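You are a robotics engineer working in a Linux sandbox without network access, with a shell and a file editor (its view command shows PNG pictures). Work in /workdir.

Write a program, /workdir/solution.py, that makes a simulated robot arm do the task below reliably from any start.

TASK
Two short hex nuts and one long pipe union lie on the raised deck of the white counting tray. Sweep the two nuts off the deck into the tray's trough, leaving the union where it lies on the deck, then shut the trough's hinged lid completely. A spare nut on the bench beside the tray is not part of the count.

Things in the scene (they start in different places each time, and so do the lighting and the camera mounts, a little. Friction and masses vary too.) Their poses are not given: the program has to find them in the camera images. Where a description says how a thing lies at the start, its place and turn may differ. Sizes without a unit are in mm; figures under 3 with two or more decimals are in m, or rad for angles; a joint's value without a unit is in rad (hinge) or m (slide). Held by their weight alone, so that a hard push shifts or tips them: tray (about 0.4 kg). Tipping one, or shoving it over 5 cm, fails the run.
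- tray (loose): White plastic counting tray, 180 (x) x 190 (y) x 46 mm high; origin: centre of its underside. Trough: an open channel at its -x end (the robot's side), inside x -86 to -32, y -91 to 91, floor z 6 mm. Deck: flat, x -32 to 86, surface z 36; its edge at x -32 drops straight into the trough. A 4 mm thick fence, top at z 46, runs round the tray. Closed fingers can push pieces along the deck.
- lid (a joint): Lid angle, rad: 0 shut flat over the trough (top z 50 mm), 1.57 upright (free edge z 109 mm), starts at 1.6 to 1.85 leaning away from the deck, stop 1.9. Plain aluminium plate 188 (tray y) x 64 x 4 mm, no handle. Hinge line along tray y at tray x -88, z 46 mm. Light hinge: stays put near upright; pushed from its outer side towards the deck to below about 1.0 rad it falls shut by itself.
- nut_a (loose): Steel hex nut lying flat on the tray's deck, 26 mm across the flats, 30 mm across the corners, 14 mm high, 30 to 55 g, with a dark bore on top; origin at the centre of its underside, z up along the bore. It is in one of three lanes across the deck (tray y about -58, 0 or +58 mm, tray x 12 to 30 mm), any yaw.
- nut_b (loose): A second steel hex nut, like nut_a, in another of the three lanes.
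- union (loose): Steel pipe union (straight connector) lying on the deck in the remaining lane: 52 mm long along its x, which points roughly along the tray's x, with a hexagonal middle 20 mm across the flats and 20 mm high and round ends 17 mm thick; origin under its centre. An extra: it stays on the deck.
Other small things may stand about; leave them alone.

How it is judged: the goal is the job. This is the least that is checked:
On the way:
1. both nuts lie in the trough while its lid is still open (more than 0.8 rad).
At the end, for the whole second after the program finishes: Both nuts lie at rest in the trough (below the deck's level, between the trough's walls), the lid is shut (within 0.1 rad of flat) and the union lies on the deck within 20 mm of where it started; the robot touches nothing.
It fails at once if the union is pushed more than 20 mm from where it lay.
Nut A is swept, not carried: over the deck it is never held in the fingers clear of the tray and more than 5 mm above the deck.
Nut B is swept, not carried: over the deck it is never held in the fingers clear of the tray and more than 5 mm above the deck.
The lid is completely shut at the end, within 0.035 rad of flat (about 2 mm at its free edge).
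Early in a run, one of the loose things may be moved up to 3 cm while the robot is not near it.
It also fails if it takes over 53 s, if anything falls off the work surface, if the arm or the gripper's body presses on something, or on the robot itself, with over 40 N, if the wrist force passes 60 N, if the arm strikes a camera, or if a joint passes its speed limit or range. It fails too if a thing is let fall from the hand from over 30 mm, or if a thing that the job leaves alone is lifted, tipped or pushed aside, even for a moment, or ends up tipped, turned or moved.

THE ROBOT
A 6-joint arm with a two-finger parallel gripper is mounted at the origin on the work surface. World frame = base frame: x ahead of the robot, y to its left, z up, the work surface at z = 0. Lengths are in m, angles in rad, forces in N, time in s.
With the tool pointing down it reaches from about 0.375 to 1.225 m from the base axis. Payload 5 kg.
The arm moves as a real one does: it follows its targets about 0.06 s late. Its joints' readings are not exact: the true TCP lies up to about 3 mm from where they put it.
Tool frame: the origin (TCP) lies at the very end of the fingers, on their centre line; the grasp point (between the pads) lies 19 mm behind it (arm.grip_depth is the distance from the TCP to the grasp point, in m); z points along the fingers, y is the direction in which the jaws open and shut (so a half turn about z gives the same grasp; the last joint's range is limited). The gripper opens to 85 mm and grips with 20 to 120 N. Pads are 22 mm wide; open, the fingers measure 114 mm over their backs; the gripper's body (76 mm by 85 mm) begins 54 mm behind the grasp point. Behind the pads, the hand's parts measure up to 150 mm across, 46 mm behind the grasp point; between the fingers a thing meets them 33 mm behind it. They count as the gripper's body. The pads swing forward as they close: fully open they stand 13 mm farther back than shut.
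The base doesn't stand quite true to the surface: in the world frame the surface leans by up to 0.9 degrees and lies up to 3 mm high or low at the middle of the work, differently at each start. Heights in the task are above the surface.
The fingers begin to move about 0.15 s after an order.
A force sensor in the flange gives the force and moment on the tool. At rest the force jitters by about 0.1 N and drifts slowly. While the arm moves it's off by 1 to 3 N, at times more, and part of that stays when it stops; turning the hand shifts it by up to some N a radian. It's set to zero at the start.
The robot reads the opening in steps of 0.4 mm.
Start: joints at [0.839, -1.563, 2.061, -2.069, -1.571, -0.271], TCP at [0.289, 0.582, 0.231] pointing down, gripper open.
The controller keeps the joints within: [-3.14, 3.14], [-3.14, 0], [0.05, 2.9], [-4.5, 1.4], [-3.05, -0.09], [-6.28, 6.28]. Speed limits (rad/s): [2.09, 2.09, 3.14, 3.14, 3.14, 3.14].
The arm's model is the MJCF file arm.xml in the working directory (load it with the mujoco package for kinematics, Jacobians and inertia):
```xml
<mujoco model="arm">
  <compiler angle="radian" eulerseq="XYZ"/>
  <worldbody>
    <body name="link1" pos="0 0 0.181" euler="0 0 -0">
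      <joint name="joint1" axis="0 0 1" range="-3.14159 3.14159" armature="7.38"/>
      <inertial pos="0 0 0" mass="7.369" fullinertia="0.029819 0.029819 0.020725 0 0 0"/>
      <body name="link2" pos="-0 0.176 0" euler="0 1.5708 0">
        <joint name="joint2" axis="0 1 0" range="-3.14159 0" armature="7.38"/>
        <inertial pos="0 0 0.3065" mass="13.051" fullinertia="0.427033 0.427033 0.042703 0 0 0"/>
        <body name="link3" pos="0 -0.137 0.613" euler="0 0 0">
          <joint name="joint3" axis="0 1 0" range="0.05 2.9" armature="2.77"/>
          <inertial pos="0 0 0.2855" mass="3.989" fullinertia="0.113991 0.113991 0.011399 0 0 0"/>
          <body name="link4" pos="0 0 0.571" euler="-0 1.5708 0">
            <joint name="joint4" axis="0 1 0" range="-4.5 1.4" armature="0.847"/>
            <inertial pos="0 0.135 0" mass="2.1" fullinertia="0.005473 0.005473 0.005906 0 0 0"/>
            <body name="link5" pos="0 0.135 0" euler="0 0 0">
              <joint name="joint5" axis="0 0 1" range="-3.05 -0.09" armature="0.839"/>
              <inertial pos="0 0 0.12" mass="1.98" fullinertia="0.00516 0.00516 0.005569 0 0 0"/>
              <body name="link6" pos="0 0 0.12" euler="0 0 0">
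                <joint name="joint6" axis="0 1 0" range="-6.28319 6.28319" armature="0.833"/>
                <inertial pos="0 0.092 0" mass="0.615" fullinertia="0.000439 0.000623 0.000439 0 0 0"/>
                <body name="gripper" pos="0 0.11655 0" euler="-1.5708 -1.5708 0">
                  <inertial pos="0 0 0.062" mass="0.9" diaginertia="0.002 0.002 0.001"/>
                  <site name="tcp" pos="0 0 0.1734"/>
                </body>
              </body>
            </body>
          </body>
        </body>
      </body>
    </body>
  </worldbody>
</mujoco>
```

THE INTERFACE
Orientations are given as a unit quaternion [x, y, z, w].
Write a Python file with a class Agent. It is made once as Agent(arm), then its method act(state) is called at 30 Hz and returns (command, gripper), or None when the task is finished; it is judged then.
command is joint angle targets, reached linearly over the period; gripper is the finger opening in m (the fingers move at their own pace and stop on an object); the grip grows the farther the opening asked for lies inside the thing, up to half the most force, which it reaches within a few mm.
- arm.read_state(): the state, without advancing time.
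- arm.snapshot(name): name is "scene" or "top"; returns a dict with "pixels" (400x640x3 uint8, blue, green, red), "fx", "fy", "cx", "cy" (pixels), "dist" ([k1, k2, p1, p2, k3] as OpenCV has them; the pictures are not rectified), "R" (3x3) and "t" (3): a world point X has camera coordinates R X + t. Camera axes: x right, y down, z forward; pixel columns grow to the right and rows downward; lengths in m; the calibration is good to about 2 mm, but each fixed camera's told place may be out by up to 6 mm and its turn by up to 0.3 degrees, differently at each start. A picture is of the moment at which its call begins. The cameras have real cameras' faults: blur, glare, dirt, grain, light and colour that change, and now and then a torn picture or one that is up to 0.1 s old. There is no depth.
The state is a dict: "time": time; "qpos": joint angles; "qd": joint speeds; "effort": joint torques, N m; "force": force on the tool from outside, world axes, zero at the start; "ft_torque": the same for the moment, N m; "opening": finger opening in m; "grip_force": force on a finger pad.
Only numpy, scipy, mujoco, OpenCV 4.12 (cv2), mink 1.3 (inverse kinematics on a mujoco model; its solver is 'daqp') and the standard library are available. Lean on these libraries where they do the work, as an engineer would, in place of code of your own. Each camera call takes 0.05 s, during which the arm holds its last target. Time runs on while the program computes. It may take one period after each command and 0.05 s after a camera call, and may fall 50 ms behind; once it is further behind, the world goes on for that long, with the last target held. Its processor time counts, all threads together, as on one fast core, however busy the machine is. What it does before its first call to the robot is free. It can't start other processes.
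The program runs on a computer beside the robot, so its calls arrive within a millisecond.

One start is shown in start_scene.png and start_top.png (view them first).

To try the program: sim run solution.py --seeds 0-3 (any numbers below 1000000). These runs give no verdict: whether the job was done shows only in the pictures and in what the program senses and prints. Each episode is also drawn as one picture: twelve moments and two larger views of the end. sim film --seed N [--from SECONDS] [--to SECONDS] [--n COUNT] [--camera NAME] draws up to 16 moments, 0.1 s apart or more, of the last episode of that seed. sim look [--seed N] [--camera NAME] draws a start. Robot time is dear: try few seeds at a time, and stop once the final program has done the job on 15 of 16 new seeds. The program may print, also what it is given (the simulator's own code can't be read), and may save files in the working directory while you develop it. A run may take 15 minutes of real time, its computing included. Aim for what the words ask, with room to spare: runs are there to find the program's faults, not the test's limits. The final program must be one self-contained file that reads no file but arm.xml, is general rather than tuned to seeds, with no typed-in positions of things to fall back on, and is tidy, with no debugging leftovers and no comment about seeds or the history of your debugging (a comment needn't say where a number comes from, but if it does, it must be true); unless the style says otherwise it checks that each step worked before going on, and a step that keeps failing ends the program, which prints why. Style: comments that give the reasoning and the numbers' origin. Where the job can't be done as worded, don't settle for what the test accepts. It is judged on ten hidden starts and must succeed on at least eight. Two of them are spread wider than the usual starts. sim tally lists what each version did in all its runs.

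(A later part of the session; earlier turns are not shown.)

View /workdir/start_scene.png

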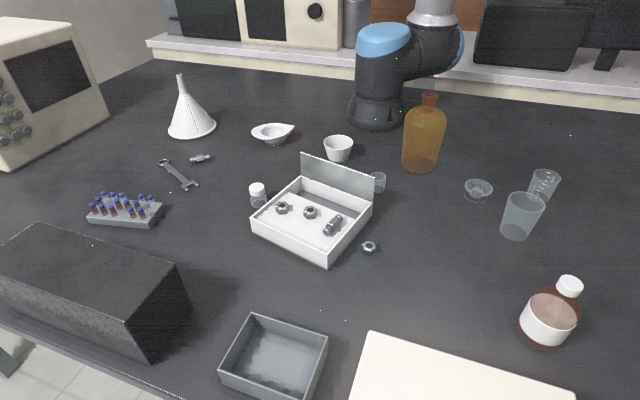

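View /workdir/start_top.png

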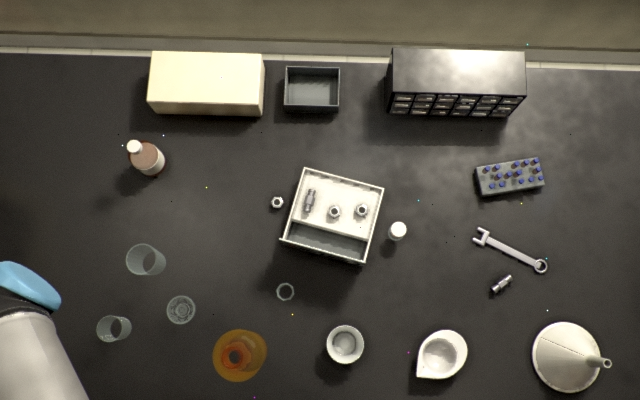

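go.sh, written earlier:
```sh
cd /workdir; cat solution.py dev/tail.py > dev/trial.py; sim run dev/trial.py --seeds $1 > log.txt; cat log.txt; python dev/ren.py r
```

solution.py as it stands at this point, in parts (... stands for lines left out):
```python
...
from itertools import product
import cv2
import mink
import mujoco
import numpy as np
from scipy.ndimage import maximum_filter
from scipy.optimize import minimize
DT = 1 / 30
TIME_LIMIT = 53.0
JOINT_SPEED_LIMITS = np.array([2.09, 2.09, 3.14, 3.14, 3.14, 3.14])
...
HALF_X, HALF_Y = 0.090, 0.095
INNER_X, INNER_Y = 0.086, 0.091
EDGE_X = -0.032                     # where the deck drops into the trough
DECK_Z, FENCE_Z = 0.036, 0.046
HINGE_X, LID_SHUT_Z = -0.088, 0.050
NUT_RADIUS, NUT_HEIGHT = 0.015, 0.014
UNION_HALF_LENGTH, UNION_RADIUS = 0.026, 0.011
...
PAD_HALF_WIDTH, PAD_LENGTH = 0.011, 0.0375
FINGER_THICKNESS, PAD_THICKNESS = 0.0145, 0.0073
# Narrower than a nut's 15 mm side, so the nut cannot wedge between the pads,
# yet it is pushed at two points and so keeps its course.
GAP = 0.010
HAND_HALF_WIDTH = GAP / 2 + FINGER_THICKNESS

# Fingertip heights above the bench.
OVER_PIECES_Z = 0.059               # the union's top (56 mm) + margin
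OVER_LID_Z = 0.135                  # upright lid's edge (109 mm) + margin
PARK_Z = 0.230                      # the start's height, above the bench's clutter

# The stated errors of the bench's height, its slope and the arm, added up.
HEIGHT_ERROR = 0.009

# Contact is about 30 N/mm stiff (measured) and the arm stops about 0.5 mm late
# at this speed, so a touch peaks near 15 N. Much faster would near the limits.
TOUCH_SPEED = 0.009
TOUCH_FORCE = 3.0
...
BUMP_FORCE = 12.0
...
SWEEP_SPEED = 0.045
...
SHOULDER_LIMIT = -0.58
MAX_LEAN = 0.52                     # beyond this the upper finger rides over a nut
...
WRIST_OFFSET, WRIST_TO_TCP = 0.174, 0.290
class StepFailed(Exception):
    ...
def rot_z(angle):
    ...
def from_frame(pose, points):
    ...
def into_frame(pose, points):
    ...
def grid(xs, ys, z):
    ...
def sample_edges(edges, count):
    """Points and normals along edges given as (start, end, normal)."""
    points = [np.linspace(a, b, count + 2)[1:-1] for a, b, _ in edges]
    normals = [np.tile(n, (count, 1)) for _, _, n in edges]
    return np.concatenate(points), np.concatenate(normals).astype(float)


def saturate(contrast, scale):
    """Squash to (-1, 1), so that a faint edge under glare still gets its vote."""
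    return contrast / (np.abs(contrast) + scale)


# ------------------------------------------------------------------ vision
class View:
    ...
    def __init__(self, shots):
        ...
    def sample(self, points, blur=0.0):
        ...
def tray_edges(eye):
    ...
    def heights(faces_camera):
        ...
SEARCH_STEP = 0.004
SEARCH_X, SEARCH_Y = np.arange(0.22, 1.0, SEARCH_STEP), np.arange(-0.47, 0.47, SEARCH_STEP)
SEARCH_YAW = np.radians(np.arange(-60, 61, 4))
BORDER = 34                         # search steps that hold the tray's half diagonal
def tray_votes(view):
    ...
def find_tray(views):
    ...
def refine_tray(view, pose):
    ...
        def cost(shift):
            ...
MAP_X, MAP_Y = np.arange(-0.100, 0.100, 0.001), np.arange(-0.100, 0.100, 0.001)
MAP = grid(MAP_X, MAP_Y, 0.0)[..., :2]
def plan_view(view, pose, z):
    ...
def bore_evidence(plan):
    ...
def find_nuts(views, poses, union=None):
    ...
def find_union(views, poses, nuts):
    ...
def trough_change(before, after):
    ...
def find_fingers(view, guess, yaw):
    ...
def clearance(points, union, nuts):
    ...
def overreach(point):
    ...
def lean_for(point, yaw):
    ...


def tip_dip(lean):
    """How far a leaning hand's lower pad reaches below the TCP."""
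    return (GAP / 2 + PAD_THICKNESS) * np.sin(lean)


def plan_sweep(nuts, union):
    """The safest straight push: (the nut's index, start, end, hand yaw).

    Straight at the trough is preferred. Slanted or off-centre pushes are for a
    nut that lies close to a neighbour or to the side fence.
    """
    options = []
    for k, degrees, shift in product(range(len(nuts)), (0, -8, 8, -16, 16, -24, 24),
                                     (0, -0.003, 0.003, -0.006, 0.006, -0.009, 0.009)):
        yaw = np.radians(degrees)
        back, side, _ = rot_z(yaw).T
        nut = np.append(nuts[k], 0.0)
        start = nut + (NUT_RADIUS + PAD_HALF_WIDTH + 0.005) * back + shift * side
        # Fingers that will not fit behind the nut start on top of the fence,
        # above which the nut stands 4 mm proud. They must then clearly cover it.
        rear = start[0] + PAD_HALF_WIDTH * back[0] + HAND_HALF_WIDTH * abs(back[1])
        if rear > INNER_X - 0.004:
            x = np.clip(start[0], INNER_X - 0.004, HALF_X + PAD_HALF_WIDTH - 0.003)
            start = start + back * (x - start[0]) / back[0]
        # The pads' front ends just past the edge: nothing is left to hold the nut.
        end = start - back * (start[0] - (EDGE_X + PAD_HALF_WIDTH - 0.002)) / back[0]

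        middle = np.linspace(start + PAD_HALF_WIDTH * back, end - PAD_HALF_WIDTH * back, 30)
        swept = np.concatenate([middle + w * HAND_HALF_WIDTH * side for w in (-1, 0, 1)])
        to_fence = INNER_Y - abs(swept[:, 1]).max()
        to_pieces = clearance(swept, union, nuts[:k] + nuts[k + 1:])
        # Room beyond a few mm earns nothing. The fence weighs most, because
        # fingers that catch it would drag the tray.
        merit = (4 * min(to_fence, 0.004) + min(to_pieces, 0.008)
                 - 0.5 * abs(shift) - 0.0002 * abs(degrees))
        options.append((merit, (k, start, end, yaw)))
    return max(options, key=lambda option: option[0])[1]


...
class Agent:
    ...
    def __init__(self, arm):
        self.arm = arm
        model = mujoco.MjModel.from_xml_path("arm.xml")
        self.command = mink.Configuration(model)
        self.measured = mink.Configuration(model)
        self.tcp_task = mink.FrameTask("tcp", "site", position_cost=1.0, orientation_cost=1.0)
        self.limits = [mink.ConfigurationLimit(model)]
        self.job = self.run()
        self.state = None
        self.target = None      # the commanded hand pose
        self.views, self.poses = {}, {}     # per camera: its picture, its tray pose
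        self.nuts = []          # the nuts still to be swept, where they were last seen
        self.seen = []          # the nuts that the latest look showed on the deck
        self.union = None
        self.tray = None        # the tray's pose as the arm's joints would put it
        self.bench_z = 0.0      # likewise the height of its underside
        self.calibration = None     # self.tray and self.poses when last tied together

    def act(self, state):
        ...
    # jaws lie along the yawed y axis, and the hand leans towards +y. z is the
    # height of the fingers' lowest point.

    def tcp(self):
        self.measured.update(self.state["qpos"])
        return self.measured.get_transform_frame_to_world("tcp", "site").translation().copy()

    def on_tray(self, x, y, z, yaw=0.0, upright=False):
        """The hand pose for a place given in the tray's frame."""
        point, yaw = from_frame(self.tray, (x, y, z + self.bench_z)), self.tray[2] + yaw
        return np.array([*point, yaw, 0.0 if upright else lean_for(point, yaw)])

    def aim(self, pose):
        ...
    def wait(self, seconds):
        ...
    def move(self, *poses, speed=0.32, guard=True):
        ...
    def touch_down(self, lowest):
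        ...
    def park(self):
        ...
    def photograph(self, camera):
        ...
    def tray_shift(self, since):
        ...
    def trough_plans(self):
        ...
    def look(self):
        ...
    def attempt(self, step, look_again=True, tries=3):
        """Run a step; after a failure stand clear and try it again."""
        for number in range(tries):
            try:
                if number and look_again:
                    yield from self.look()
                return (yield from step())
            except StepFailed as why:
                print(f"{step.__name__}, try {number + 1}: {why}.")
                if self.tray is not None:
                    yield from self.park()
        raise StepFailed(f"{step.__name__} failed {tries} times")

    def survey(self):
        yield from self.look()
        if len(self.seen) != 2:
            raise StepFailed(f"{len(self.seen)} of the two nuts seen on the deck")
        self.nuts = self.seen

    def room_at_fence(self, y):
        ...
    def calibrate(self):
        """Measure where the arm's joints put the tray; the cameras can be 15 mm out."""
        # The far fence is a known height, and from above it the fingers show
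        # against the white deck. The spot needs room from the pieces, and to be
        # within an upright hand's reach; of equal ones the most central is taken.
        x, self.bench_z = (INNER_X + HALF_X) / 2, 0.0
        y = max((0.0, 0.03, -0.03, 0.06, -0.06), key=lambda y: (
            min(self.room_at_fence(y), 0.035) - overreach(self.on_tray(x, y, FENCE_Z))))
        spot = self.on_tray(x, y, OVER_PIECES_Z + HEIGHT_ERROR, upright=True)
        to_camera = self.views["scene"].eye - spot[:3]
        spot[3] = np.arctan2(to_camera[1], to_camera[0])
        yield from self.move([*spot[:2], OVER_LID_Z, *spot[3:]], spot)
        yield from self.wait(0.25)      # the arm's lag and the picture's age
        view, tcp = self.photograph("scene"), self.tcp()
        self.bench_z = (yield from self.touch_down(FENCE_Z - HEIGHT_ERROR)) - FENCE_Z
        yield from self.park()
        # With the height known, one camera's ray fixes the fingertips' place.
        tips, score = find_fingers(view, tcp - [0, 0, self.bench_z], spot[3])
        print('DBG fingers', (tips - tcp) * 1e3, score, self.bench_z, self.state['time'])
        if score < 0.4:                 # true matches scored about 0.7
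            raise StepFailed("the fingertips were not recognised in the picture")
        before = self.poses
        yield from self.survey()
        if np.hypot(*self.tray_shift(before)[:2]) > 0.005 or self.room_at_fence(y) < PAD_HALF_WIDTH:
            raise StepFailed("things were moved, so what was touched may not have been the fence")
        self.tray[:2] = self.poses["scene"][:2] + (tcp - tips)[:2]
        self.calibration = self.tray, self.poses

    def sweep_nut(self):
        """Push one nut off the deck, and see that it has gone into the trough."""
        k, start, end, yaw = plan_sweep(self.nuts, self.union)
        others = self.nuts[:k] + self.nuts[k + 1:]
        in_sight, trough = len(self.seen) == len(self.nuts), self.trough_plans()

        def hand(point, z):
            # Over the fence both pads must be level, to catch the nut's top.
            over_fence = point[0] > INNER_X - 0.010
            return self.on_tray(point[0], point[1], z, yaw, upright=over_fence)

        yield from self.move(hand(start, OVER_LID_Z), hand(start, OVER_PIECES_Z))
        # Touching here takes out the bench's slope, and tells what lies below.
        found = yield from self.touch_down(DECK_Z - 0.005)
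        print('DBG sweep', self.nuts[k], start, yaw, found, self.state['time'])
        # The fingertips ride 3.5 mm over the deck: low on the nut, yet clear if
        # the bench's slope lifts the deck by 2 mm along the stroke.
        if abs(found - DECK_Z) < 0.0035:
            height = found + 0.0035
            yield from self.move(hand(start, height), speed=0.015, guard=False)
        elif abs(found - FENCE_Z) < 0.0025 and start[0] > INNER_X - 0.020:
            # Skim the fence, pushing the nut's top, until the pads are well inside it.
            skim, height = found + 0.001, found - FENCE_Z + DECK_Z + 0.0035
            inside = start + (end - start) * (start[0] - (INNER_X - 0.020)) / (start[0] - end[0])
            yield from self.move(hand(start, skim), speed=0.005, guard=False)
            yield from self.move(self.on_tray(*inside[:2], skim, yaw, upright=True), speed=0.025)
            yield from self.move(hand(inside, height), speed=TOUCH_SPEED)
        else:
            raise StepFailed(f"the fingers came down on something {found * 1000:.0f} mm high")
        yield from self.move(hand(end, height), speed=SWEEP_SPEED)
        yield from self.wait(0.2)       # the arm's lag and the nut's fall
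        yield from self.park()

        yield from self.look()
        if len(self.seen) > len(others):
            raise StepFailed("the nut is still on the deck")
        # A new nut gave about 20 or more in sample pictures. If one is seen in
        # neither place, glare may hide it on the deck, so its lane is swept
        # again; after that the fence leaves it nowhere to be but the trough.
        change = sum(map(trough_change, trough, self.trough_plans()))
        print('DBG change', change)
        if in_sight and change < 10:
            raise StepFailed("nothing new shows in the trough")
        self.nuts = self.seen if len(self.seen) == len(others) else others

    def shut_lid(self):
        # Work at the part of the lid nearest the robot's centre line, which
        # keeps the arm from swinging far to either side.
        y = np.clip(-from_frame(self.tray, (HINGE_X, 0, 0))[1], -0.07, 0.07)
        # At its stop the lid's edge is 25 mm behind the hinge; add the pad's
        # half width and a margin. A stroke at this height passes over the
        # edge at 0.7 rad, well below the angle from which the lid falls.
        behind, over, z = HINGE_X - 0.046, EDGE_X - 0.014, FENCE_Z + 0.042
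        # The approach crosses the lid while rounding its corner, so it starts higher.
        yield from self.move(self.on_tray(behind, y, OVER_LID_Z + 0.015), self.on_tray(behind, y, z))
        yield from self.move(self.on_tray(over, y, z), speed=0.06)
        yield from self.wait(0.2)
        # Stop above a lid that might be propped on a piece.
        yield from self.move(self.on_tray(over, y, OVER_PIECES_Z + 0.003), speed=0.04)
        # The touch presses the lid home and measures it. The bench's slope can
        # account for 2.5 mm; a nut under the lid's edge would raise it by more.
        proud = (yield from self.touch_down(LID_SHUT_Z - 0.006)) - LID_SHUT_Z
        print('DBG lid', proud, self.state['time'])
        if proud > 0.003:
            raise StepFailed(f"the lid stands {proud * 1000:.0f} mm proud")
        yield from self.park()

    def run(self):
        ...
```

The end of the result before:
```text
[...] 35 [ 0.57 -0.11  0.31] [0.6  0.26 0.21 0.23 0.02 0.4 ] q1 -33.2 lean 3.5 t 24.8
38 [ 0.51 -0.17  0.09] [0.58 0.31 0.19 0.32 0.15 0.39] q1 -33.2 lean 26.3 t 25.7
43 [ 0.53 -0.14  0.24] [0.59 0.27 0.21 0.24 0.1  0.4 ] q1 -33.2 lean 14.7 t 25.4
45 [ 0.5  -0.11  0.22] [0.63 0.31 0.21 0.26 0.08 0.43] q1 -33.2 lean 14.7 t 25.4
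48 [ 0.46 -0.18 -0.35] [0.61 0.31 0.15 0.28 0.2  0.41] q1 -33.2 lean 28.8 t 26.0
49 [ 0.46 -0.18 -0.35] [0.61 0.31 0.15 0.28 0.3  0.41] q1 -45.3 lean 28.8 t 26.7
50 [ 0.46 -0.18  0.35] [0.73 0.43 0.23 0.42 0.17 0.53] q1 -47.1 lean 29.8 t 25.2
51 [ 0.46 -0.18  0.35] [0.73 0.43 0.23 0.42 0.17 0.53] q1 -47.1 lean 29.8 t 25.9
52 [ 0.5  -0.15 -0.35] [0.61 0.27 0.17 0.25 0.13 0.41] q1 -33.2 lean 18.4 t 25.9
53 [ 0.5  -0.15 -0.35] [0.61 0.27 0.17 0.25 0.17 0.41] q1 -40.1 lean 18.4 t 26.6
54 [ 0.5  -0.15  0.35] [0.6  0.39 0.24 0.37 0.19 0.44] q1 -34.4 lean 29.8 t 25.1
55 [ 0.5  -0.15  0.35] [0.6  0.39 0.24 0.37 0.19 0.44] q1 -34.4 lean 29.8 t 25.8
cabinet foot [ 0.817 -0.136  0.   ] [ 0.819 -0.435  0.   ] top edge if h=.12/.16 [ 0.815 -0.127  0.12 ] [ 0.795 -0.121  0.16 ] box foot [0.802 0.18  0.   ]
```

```bash
cd /workdir; python - <<'E'
s=open('solution.py').read()
def rep(a,b):
    global s
    assert s.count(a)==1,(s.count(a),a)
    s=s.replace(a,b)
rep('''            # Over the fence both pads must be level, to catch the nut's top.
            over_fence = point[0] > INNER_X - 0.010
            return self.on_tray(point[0], point[1], z, yaw, upright=over_fence)
''','''            return self.on_tray(point[0], point[1], z, yaw)
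''')
rep("self.move(self.on_tray(*inside[:2], skim, yaw, upright=True), speed=0.025)","self.move(hand(inside, skim), speed=0.025)")
rep("yaw=0.0, upright=False","yaw=0.0");rep("0.0 if upright else lean_for","lean_for")
rep('''        spot = self.on_tray(x, y, OVER_PIECES_Z + HEIGHT_ERROR, upright=True)
        to_camera = self.views["scene"].eye - spot[:3]
        spot[3] = np.arctan2(to_camera[1], to_camera[0])
        yield from self.move([*spot[:2], OVER_LID_Z, *spot[3:]], spot)
''','''        spot = self.on_tray(x, y, OVER_PIECES_Z + HEIGHT_ERROR)
        to_camera = self.views["scene"].eye - spot[:3]
        facing = np.arctan2(to_camera[1], to_camera[0])
        yield from self.move([*spot[:2], OVER_LID_Z, facing, 0.0], [*spot[:3], facing, 0.0])
''')
rep('''        self.bench_z = (yield from''','''        # Square to the tray, the hand overhangs the fence least as it goes lower.
        yield from self.move(spot)
        self.bench_z = (yield from''')
rep("self.bench_z], spot[3])","self.bench_z], facing)")
rep("        self.bench_z = (yield","        self.bench_z = (yield")
open('solution.py','w').write(s)
E
bash dev/go.sh 38,43,25,30 | grep -v -e drawn -e look; sim tally | tail -2
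cp dev/tail.py dev/tail0.py; echo "SHOULDER_LIMIT=-0.30" >> dev/tail.py; bash dev/go.sh 40 | grep -v drawn; mv dev/tail0.py dev/tail.py; sim tally | tail -2;  python dev/sheet.py 38 43 25 30 40
```

View /workdir/pics/f.png

```text
seed 38: ran (37.68 s, 0.7 s of it while the program computed)
  peaks (forces smoothed over 0.04 s; joint_speed as a share of its limit): {'wrist_N': 13.01, 'joint_speed': 0.6}
  printed:
    DBG fingers [-8.7    -9.4    -3.3292] 0.6895628 0.0033291960735248177 8.9417
    DBG sweep [ 0.007 -0.061] [ 0.038 -0.061  0.   ] 0.0 0.036141982287191475 14.2417
    DBG change 75.19574
    DBG sweep [0.05  0.058] [0.082 0.058 0.   ] 0.0 0.04514813382195086 22.2333
    DBG change 59.46997
    DBG lid -0.003017563780693955 34.3167
    Done: both nuts swept into the trough and the lid shut.
    FILE 38642462
seed 43: ran (36.64 s, 0.66 s of it while the program computed)
  peaks (forces smoothed over 0.04 s; joint_speed as a share of its limit): {'wrist_N': 11.88, 'joint_speed': 0.59}
  printed:
    DBG fingers [-6.6   -3.1   -4.007] 0.7017854 0.0040069526377593395 8.325
    DBG sweep [ 0.051 -0.052] [ 0.082 -0.052  0.   ] 0.0 0.04634849439123158 12.4583
    DBG change 12.943118
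    DBG sweep [-0.005  0.   ] [0.026 0.    0.   ] 0.0 0.03581704013084401 23.5333
    DBG change 26.554214
    DBG lid -0.0012879092615470655 33.275
    Done: both nuts swept into the trough and the lid shut.
    FILE 05801986
seed 25: ran (36.55 s, 0.47 s of it while the program computed)
  peaks (forces smoothed over 0.04 s; joint_speed as a share of its limit): {'wrist_N': 10.49, 'joint_speed': 0.51}
  printed:
    DBG fingers [-0.3    -0.3     0.1837] 0.6907565 -0.00018368574888606715 9.8333
    DBG sweep [-0.002 -0.004] [ 0.029 -0.004  0.   ] 0.0 0.03670015145340429 14.8667
    DBG change 49.755497
    DBG sweep [0.023 0.053] [0.054 0.053 0.   ] 0.0 0.03614328595342996 23.3167
    DBG change 51.413555
    DBG lid 0.0008010896447646076 33.2167
    Done: both nuts swept into the trough and the lid shut.
    FILE 75978078
seed 30: ran (37.03 s, 0.68 s of it while the program computed)
  peaks (forces smoothed over 0.04 s; joint_speed as a share of its limit): {'wrist_N': 16.18, 'joint_speed': 0.66}
  printed:
    DBG fingers [-1.      1.8    -0.8995] 0.7476615 0.0008995368594436198 8.8167
    DBG sweep [0.018 0.001] [0.049 0.001 0.   ] 0.0 0.03554941696099563 13.9667
    DBG change 24.22565
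    DBG sweep [ 0.025 -0.056] [ 0.056 -0.056  0.   ] 0.0 0.03613853940167859 23.1167
    DBG change 31.271183
    DBG lid -0.002470336844221349 33.6917
    Done: both nuts swept into the trough and the lid shut.
    FILE 63602947
4 run
version 8, dev/trial.py: 4 runs, on seeds 25,30,38,43; peak wrist force 16 N, highest fall 8 mm, largest shift of a thing to be left alone 1 mm
The program as it stands hasn't run.
seed 40: ran (44.59 s, 0.68 s of it while the program computed)
  peaks (forces smoothed over 0.04 s; joint_speed as a share of its limit): {'wrist_N': 16.01, 'joint_speed': 0.53}
  printed:
    DBG look 0.6 [531.7   0.9 -17.7] [540.7   7.5 -17.7] [[48.0, -57.0], [23.0, 0.0]] [24. 55. -6.]
    DBG fingers [-0.3     3.2    -0.9213] 0.73370135 0.0009212567074848993 8.8167
    DBG look 9.4 [532.3   0.7 -17.8] [540.7   7.3 -17.7] [[48.0, -57.0], [23.0, 0.0]] [23. 56.  0.]
    DBG sweep [ 0.048 -0.057] [ 0.082 -0.057  0.   ] 0.0 0.04636983482634151 12.9167
    sweep_nut, try 1: the hand bumped into something.
    DBG look 16.9 [532.3   0.7 -17.8] [540.6   7.3 -17.5] [[44.0, -58.0], [23.0, 0.0]] [23. 56.  0.]
    DBG sweep [ 0.044 -0.058] [ 0.082 -0.058  0.   ] 0.0 0.04637849556188017 20.4417
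    DBG look 26.9 [532.3   0.7 -17.7] [540.7   7.3 -17.6] [[23.0, 0.0]] [22. 56.  0.]
    DBG change 33.191113
    DBG sweep [0.023 0.   ] [0.054 0.    0.   ] 0.0 0.0361762657938498 31.3083
    DBG look 35.8 [532.6   0.6 -17.8] [540.9   7.4 -17.5] [] [22. 55. -6.]
    DBG change 24.777922
    DBG lid 0.0011010494036720817 41.1917
    Done: both nuts swept into the trough and the lid shut.
    FILE 39101607
1 run
version 9, dev/trial.py: 1 runs, on seeds 40; peak wrist force 16 N, highest fall 4 mm, largest shift of a thing to be left alone 1 mm
The program as it stands hasn't run.
```

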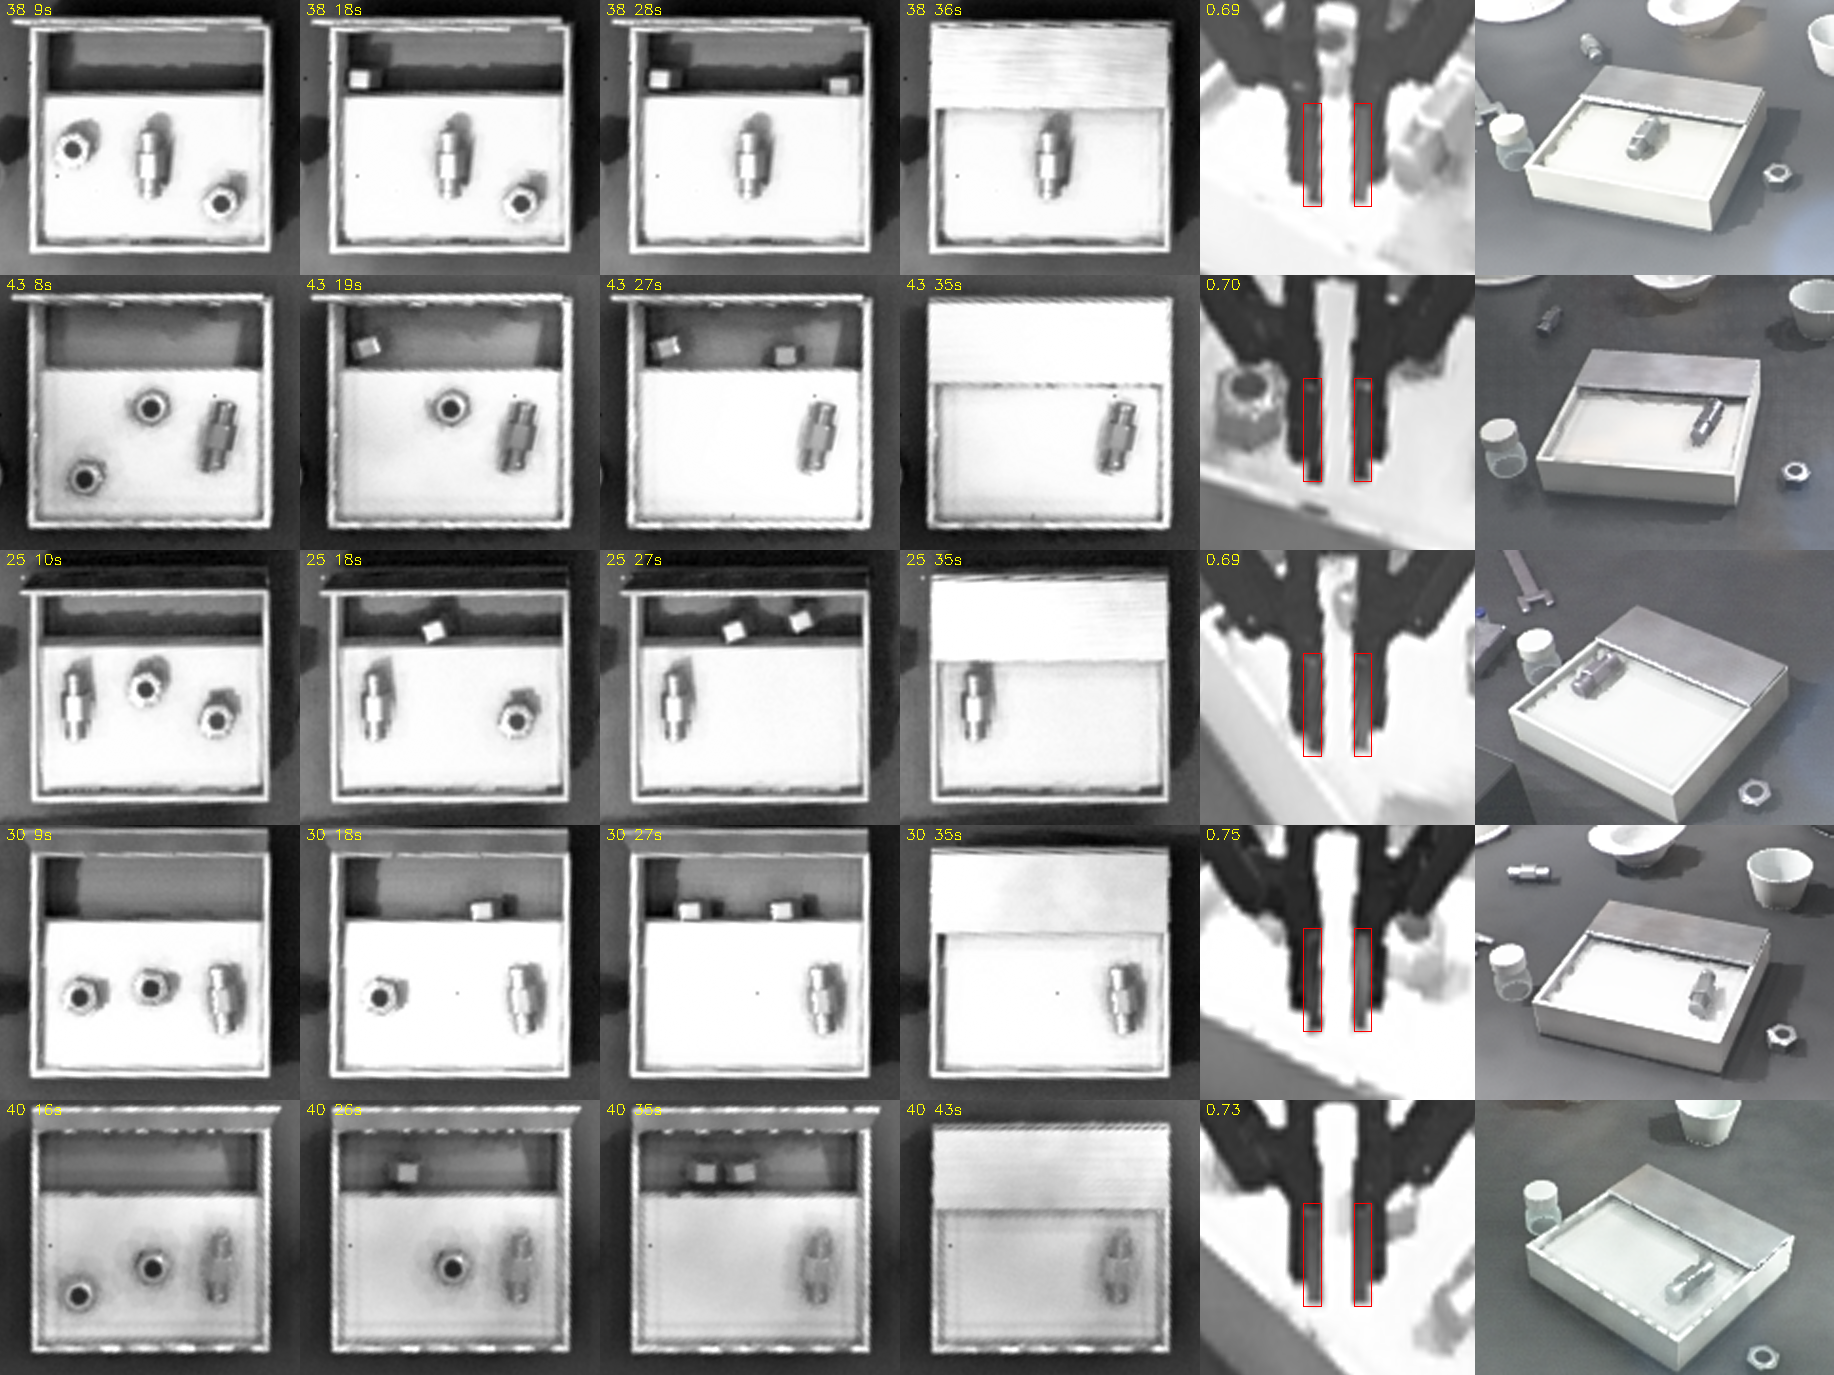

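```bash
cd /workdir; python - <<'E'
s=open('solution.py').read()
def rep(a,b):
    global s
    assert s.count(a)==1,(s.count(a),a)
    s=s.replace(a,b)
def between(a,b,new):
    global s
    i=s.index(a);j=s.index(b,i) if b else len(s);s=s[:i]+new+s[j:]
rep('''def plan_sweep(''','''def rearmost_start(yaw):
    """The largest tray x at which the fingers come down 4 mm clear of the far fence."""
    return INNER_X - 0.004 - PAD_HALF_WIDTH * np.cos(yaw) - HAND_HALF_WIDTH * abs(np.sin(yaw))


def plan_sweep(''')
rep('''        rear = start[0] + PAD_HALF_WIDTH * back[0] + HAND_HALF_WIDTH * abs(back[1])
        if rear > INNER_X - 0.004:
''','''        if start[0] > rearmost_start(yaw):
''')
between("        def hand(point, z):","        yield from self.look()\n        if len(self.seen) > len(others)",'''        def hand(x, z):
            """The pose on the line of the push at this tray x."""
            return self.on_tray(x, start[1] + (x - start[0]) * np.tan(yaw), z, yaw)

        yield from self.move(hand(start[0], OVER_LID_Z), hand(start[0], OVER_PIECES_Z))
        # Touching here takes out the bench's slope, and tells what lies below.
        found = yield from self.touch_down(DECK_Z - 0.005)
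        print('DBG sweep', self.nuts[k], start, yaw, found, self.state['time'])
        inside = rearmost_start(yaw) - 0.001
        if abs(found - DECK_Z) < 0.0035:
            error = found - DECK_Z
            yield from self.move(hand(start[0], found + RIDE_HEIGHT), speed=0.015, guard=False)
        elif abs(found - FENCE_Z) < 0.0025 and start[0] > inside - 0.005:
            # Skim the fence and push the nut by its top until there is room
            # behind it. Back off, so as not to come down on the nut itself.
            error, skim = found - FENCE_Z, found + 0.001
            yield from self.move(hand(start[0], skim), speed=0.005, guard=False)
            yield from self.move(hand(inside - 0.012, skim), hand(inside, skim), speed=0.03)
            yield from self.move(hand(inside, DECK_Z + error + RIDE_HEIGHT), speed=TOUCH_SPEED)
        else:
            raise StepFailed(f"the fingers came down on something {found * 1000:.0f} mm high")
        yield from self.move(hand(end[0], DECK_Z + error + RIDE_HEIGHT), speed=SWEEP_SPEED)
        # The deck's height at its edge is what the shut lid is measured against.
        at_edge = yield from self.touch_down(DECK_Z - 0.007)
        self.height_errors += [(*start[:2], error), (*end[:2], at_edge - DECK_Z)]
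        yield from self.park()

''')
rep("OVER_PIECES_Z = 0.059","OVER_PIECES_Z = 0.059")
rep("# The stated errors of the bench's height","""# The fingertips' height over the deck in a sweep: low on the nut, yet clear if
# the bench's slope lifts the deck by 2 mm along the stroke.
RIDE_HEIGHT = 0.0035
# The stated errors of the bench's height""")
rep("        self.calibration = None ","        self.height_errors = []     # (tray x, y, height felt minus height expected)\n        self.calibration = None ")
rep("A new nut gave about 20 or more in sample pictures. If one is seen in","A new nut gave 13 or more in sample pictures. If one is seen in")
rep("change < 10","change < 8")
between("        # The touch presses the lid home","        yield from self.park()\n\n    def run",'''        # The touch presses the lid home and measures it, against the plane
        # through the earlier touches. The pads end 53 mm from the hinge, where
        # 1.5 mm is under 0.03 rad.
        found = yield from self.touch_down(LID_SHUT_Z - 0.006)
        proud = found - LID_SHUT_Z - fit_plane(self.height_errors) @ (over, y, 1.0)
        print('DBG lid', found - LID_SHUT_Z, proud, np.round(np.array(self.height_errors)*1e3,1).tolist(), self.state['time'])
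        if proud > 0.0015:
            raise StepFailed(f"the lid stands {proud * 1000:.1f} mm proud")
''')
rep('''def saturate(''','''def fit_plane(points):
    """(a, b, c) of z = a x + b y + c; level in any direction the points do not span."""
    points = np.array(points)
    mean = points.mean(axis=0)
    slope = np.linalg.lstsq(points[:, :2] - mean[:2], points[:, 2] - mean[2], rcond=0.1)[0]
    return np.append(slope, mean[2] - slope @ mean[:2])


def saturate(''')
open('solution.py','w').write(s)
E
cp dev/tail.py dev/tail0.py; echo "SHOULDER_LIMIT=-0.30" >> dev/tail.py; bash dev/go.sh 40 | grep -v drawn; mv dev/tail0.py dev/tail.py;  bash dev/go.sh 38,31,45,20,27 | grep -v -e drawn -e look; sim tally | tail -3; python dev/sheet.py 40 38 31 45 20 27
```

View /workdir/pics/f.png

```text
seed 40: ran (38.21 s, 0.62 s of it while the program computed)
  peaks (forces smoothed over 0.04 s; joint_speed as a share of its limit): {'wrist_N': 15.36, 'joint_speed': 0.53}
  printed:
    DBG look 0.5 [531.7   0.9 -17.7] [540.7   7.5 -17.7] [[48.0, -57.0], [23.0, 0.0]] [24. 55. -6.]
    DBG fingers [-0.3     3.2    -0.9212] 0.7321439 0.000921231500410305 8.75
    DBG look 9.2 [532.3   0.8 -17.7] [540.6   7.3 -17.7] [[48.0, -58.0], [23.0, 0.0]] [23. 56.  0.]
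    DBG sweep [ 0.048 -0.058] [ 0.082 -0.058  0.   ] 0.0 0.04637279015800143 12.75
    DBG look 20.1 [532.3   0.6 -17.6] [540.7   7.3 -17.6] [[23.0, 0.0]] [23. 56.  0.]
    DBG change 27.327192
    DBG sweep [0.023 0.   ] [0.054 0.    0.   ] 0.0 0.036213915458343765 24.5083
    DBG look 29.4 [533.1   0.4 -17.8] [541.4   7.1 -17.6] [] [22. 57.  0.]
    DBG change 27.524115
    DBG lid 0.000895543493284405 -0.00034993852298409326 [[82.0, -58.0, 0.4], [-23.0, -58.0, 1.4], [54.0, 0.0, 0.2], [-23.0, 0.0, 0.7]] 34.8083
    Done: both nuts swept into the trough and the lid shut.
    FILE 39101607
1 run
seed 38: ran (39.14 s, 0.66 s of it while the program computed)
  peaks (forces smoothed over 0.04 s; joint_speed as a share of its limit): {'wrist_N': 17.03, 'joint_speed': 0.6}
  printed:
    DBG fingers [-8.7    -9.4    -3.3292] 0.6895628 0.0033291960735248177 8.9417
    DBG sweep [ 0.007 -0.061] [ 0.038 -0.061  0.   ] 0.0 0.036141982287191475 14.2417
    DBG change 63.715054
    DBG sweep [0.051 0.059] [0.082 0.059 0.   ] 0.0 0.04512797764320871 22.525
    DBG change 52.44303
    DBG lid -0.0030001364148871668 -0.0004898048588698198 [[38.0, -61.0, 0.1], [-23.0, -61.0, -0.3], [82.0, 59.0, -0.9], [-23.0, 59.0, -2.2]] 35.775
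    Done: both nuts swept into the trough and the lid shut.
    FILE 38642462
seed 31: ran (37.89 s, 0.81 s of it while the program computed)
  peaks (forces smoothed over 0.04 s; joint_speed as a share of its limit): {'wrist_N': 16.11, 'joint_speed': 0.6}
  printed:
    DBG fingers [-5.2    -6.6    -2.1453] 0.7281062 0.002145300870899383 9.275
    DBG sweep [ 0.03  -0.002] [ 0.061 -0.002  0.   ] 0.0 0.035823985656071214 14.4583
    DBG change 36.006355
    DBG sweep [-0.002  0.04 ] [0.029 0.04  0.   ] 0.0 0.03528378935209521 24.475
    DBG change 56.26364
    DBG lid -0.0019036001200709585 -2.5678512567780653e-05 [[61.0, -2.0, -0.2], [-23.0, -2.0, -1.8], [29.0, 40.0, -0.7], [-23.0, 40.0, -1.5]] 34.5583
    Done: both nuts swept into the trough and the lid shut.
    FILE 61480160
seed 45: ran (37.98 s, 0.72 s of it while the program computed)
  peaks (forces smoothed over 0.04 s; joint_speed as a share of its limit): {'wrist_N': 19.4, 'joint_speed': 0.64}
  printed:
    DBG fingers [-8.    -4.5   -2.421] 0.7204622 0.0024210212899413303 8.5417
    DBG sweep [0.047 0.054] [0.082 0.054 0.   ] 0.0 0.04602199751917564 12.4083
    DBG change 22.270052
    DBG sweep [ 0.008 -0.059] [ 0.039 -0.059  0.   ] 0.0 0.0360967598173991 24.3
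    DBG change 20.482481
    DBG lid -3.149091081744437e-05 -0.00024405976307547645 [[82.0, 54.0, 0.0], [-23.0, 54.0, 0.2], [39.0, -59.0, 0.1], [-23.0, -59.0, 0.3]] 34.6417
    Done: both nuts swept into the trough and the lid shut.
    FILE 18863771
seed 20: ran (37.26 s, 0.68 s of it while the program computed)
  peaks (forces smoothed over 0.04 s; joint_speed as a share of its limit): {'wrist_N': 11.59, 'joint_speed': 0.48}
  printed:
    DBG fingers [-4.5    -5.9    -4.5074] 0.6390343 0.004507394520520749 8.7833
    DBG sweep [0.01  0.054] [0.041 0.054 0.   ] 0.0 0.03493445425328971 13.8583
    DBG change 45.604103
    DBG sweep [ 0.025 -0.005] [ 0.056 -0.005  0.   ] 0.0 0.03562989884290384 23.0583
    DBG change 39.481533
    DBG lid -0.002188031753865255 -8.218927558725905e-05 [[41.0, 54.0, -1.1], [-23.0, 54.0, -1.8], [56.0, -5.0, -0.4], [-23.0, -5.0, -1.2]] 33.925
    Done: both nuts swept into the trough and the lid shut.
    FILE 58227056
seed 27: ran (36.78 s, 0.69 s of it while the program computed)
  peaks (forces smoothed over 0.04 s; joint_speed as a share of its limit): {'wrist_N': 16.04, 'joint_speed': 0.47}
  printed:
    DBG fingers [ 0.4     2.5    -5.7755] 0.79848486 0.005775456791804259 8.3
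    DBG sweep [0.026 0.061] [0.057 0.061 0.   ] 0.0 0.03646621562405995 13.1417
    DBG change 46.521133
    DBG sweep [ 0.007 -0.056] [ 0.038 -0.056  0.   ] 0.0 0.03494790354743406 22.6833
    DBG change 49.001373
    DBG lid -0.00221978874580972 -9.758861211631295e-05 [[57.0, 61.0, 0.5], [-23.0, 61.0, -0.3], [38.0, -56.0, -1.1], [-23.0, -56.0, -1.7]] 33.275
    Done: both nuts swept into the trough and the lid shut.
    FILE 78241145
5 run
version 10, dev/trial.py: 1 runs, on seeds 40; peak wrist force 15 N, highest fall 5 mm, largest shift of a thing to be left alone 1 mm
version 11, dev/trial.py: 5 runs, on seeds 20,27,31,38,45; peak wrist force 19 N, highest fall 6 mm, largest shift of a thing to be left alone 1 mm
The program as it stands hasn't run.
```

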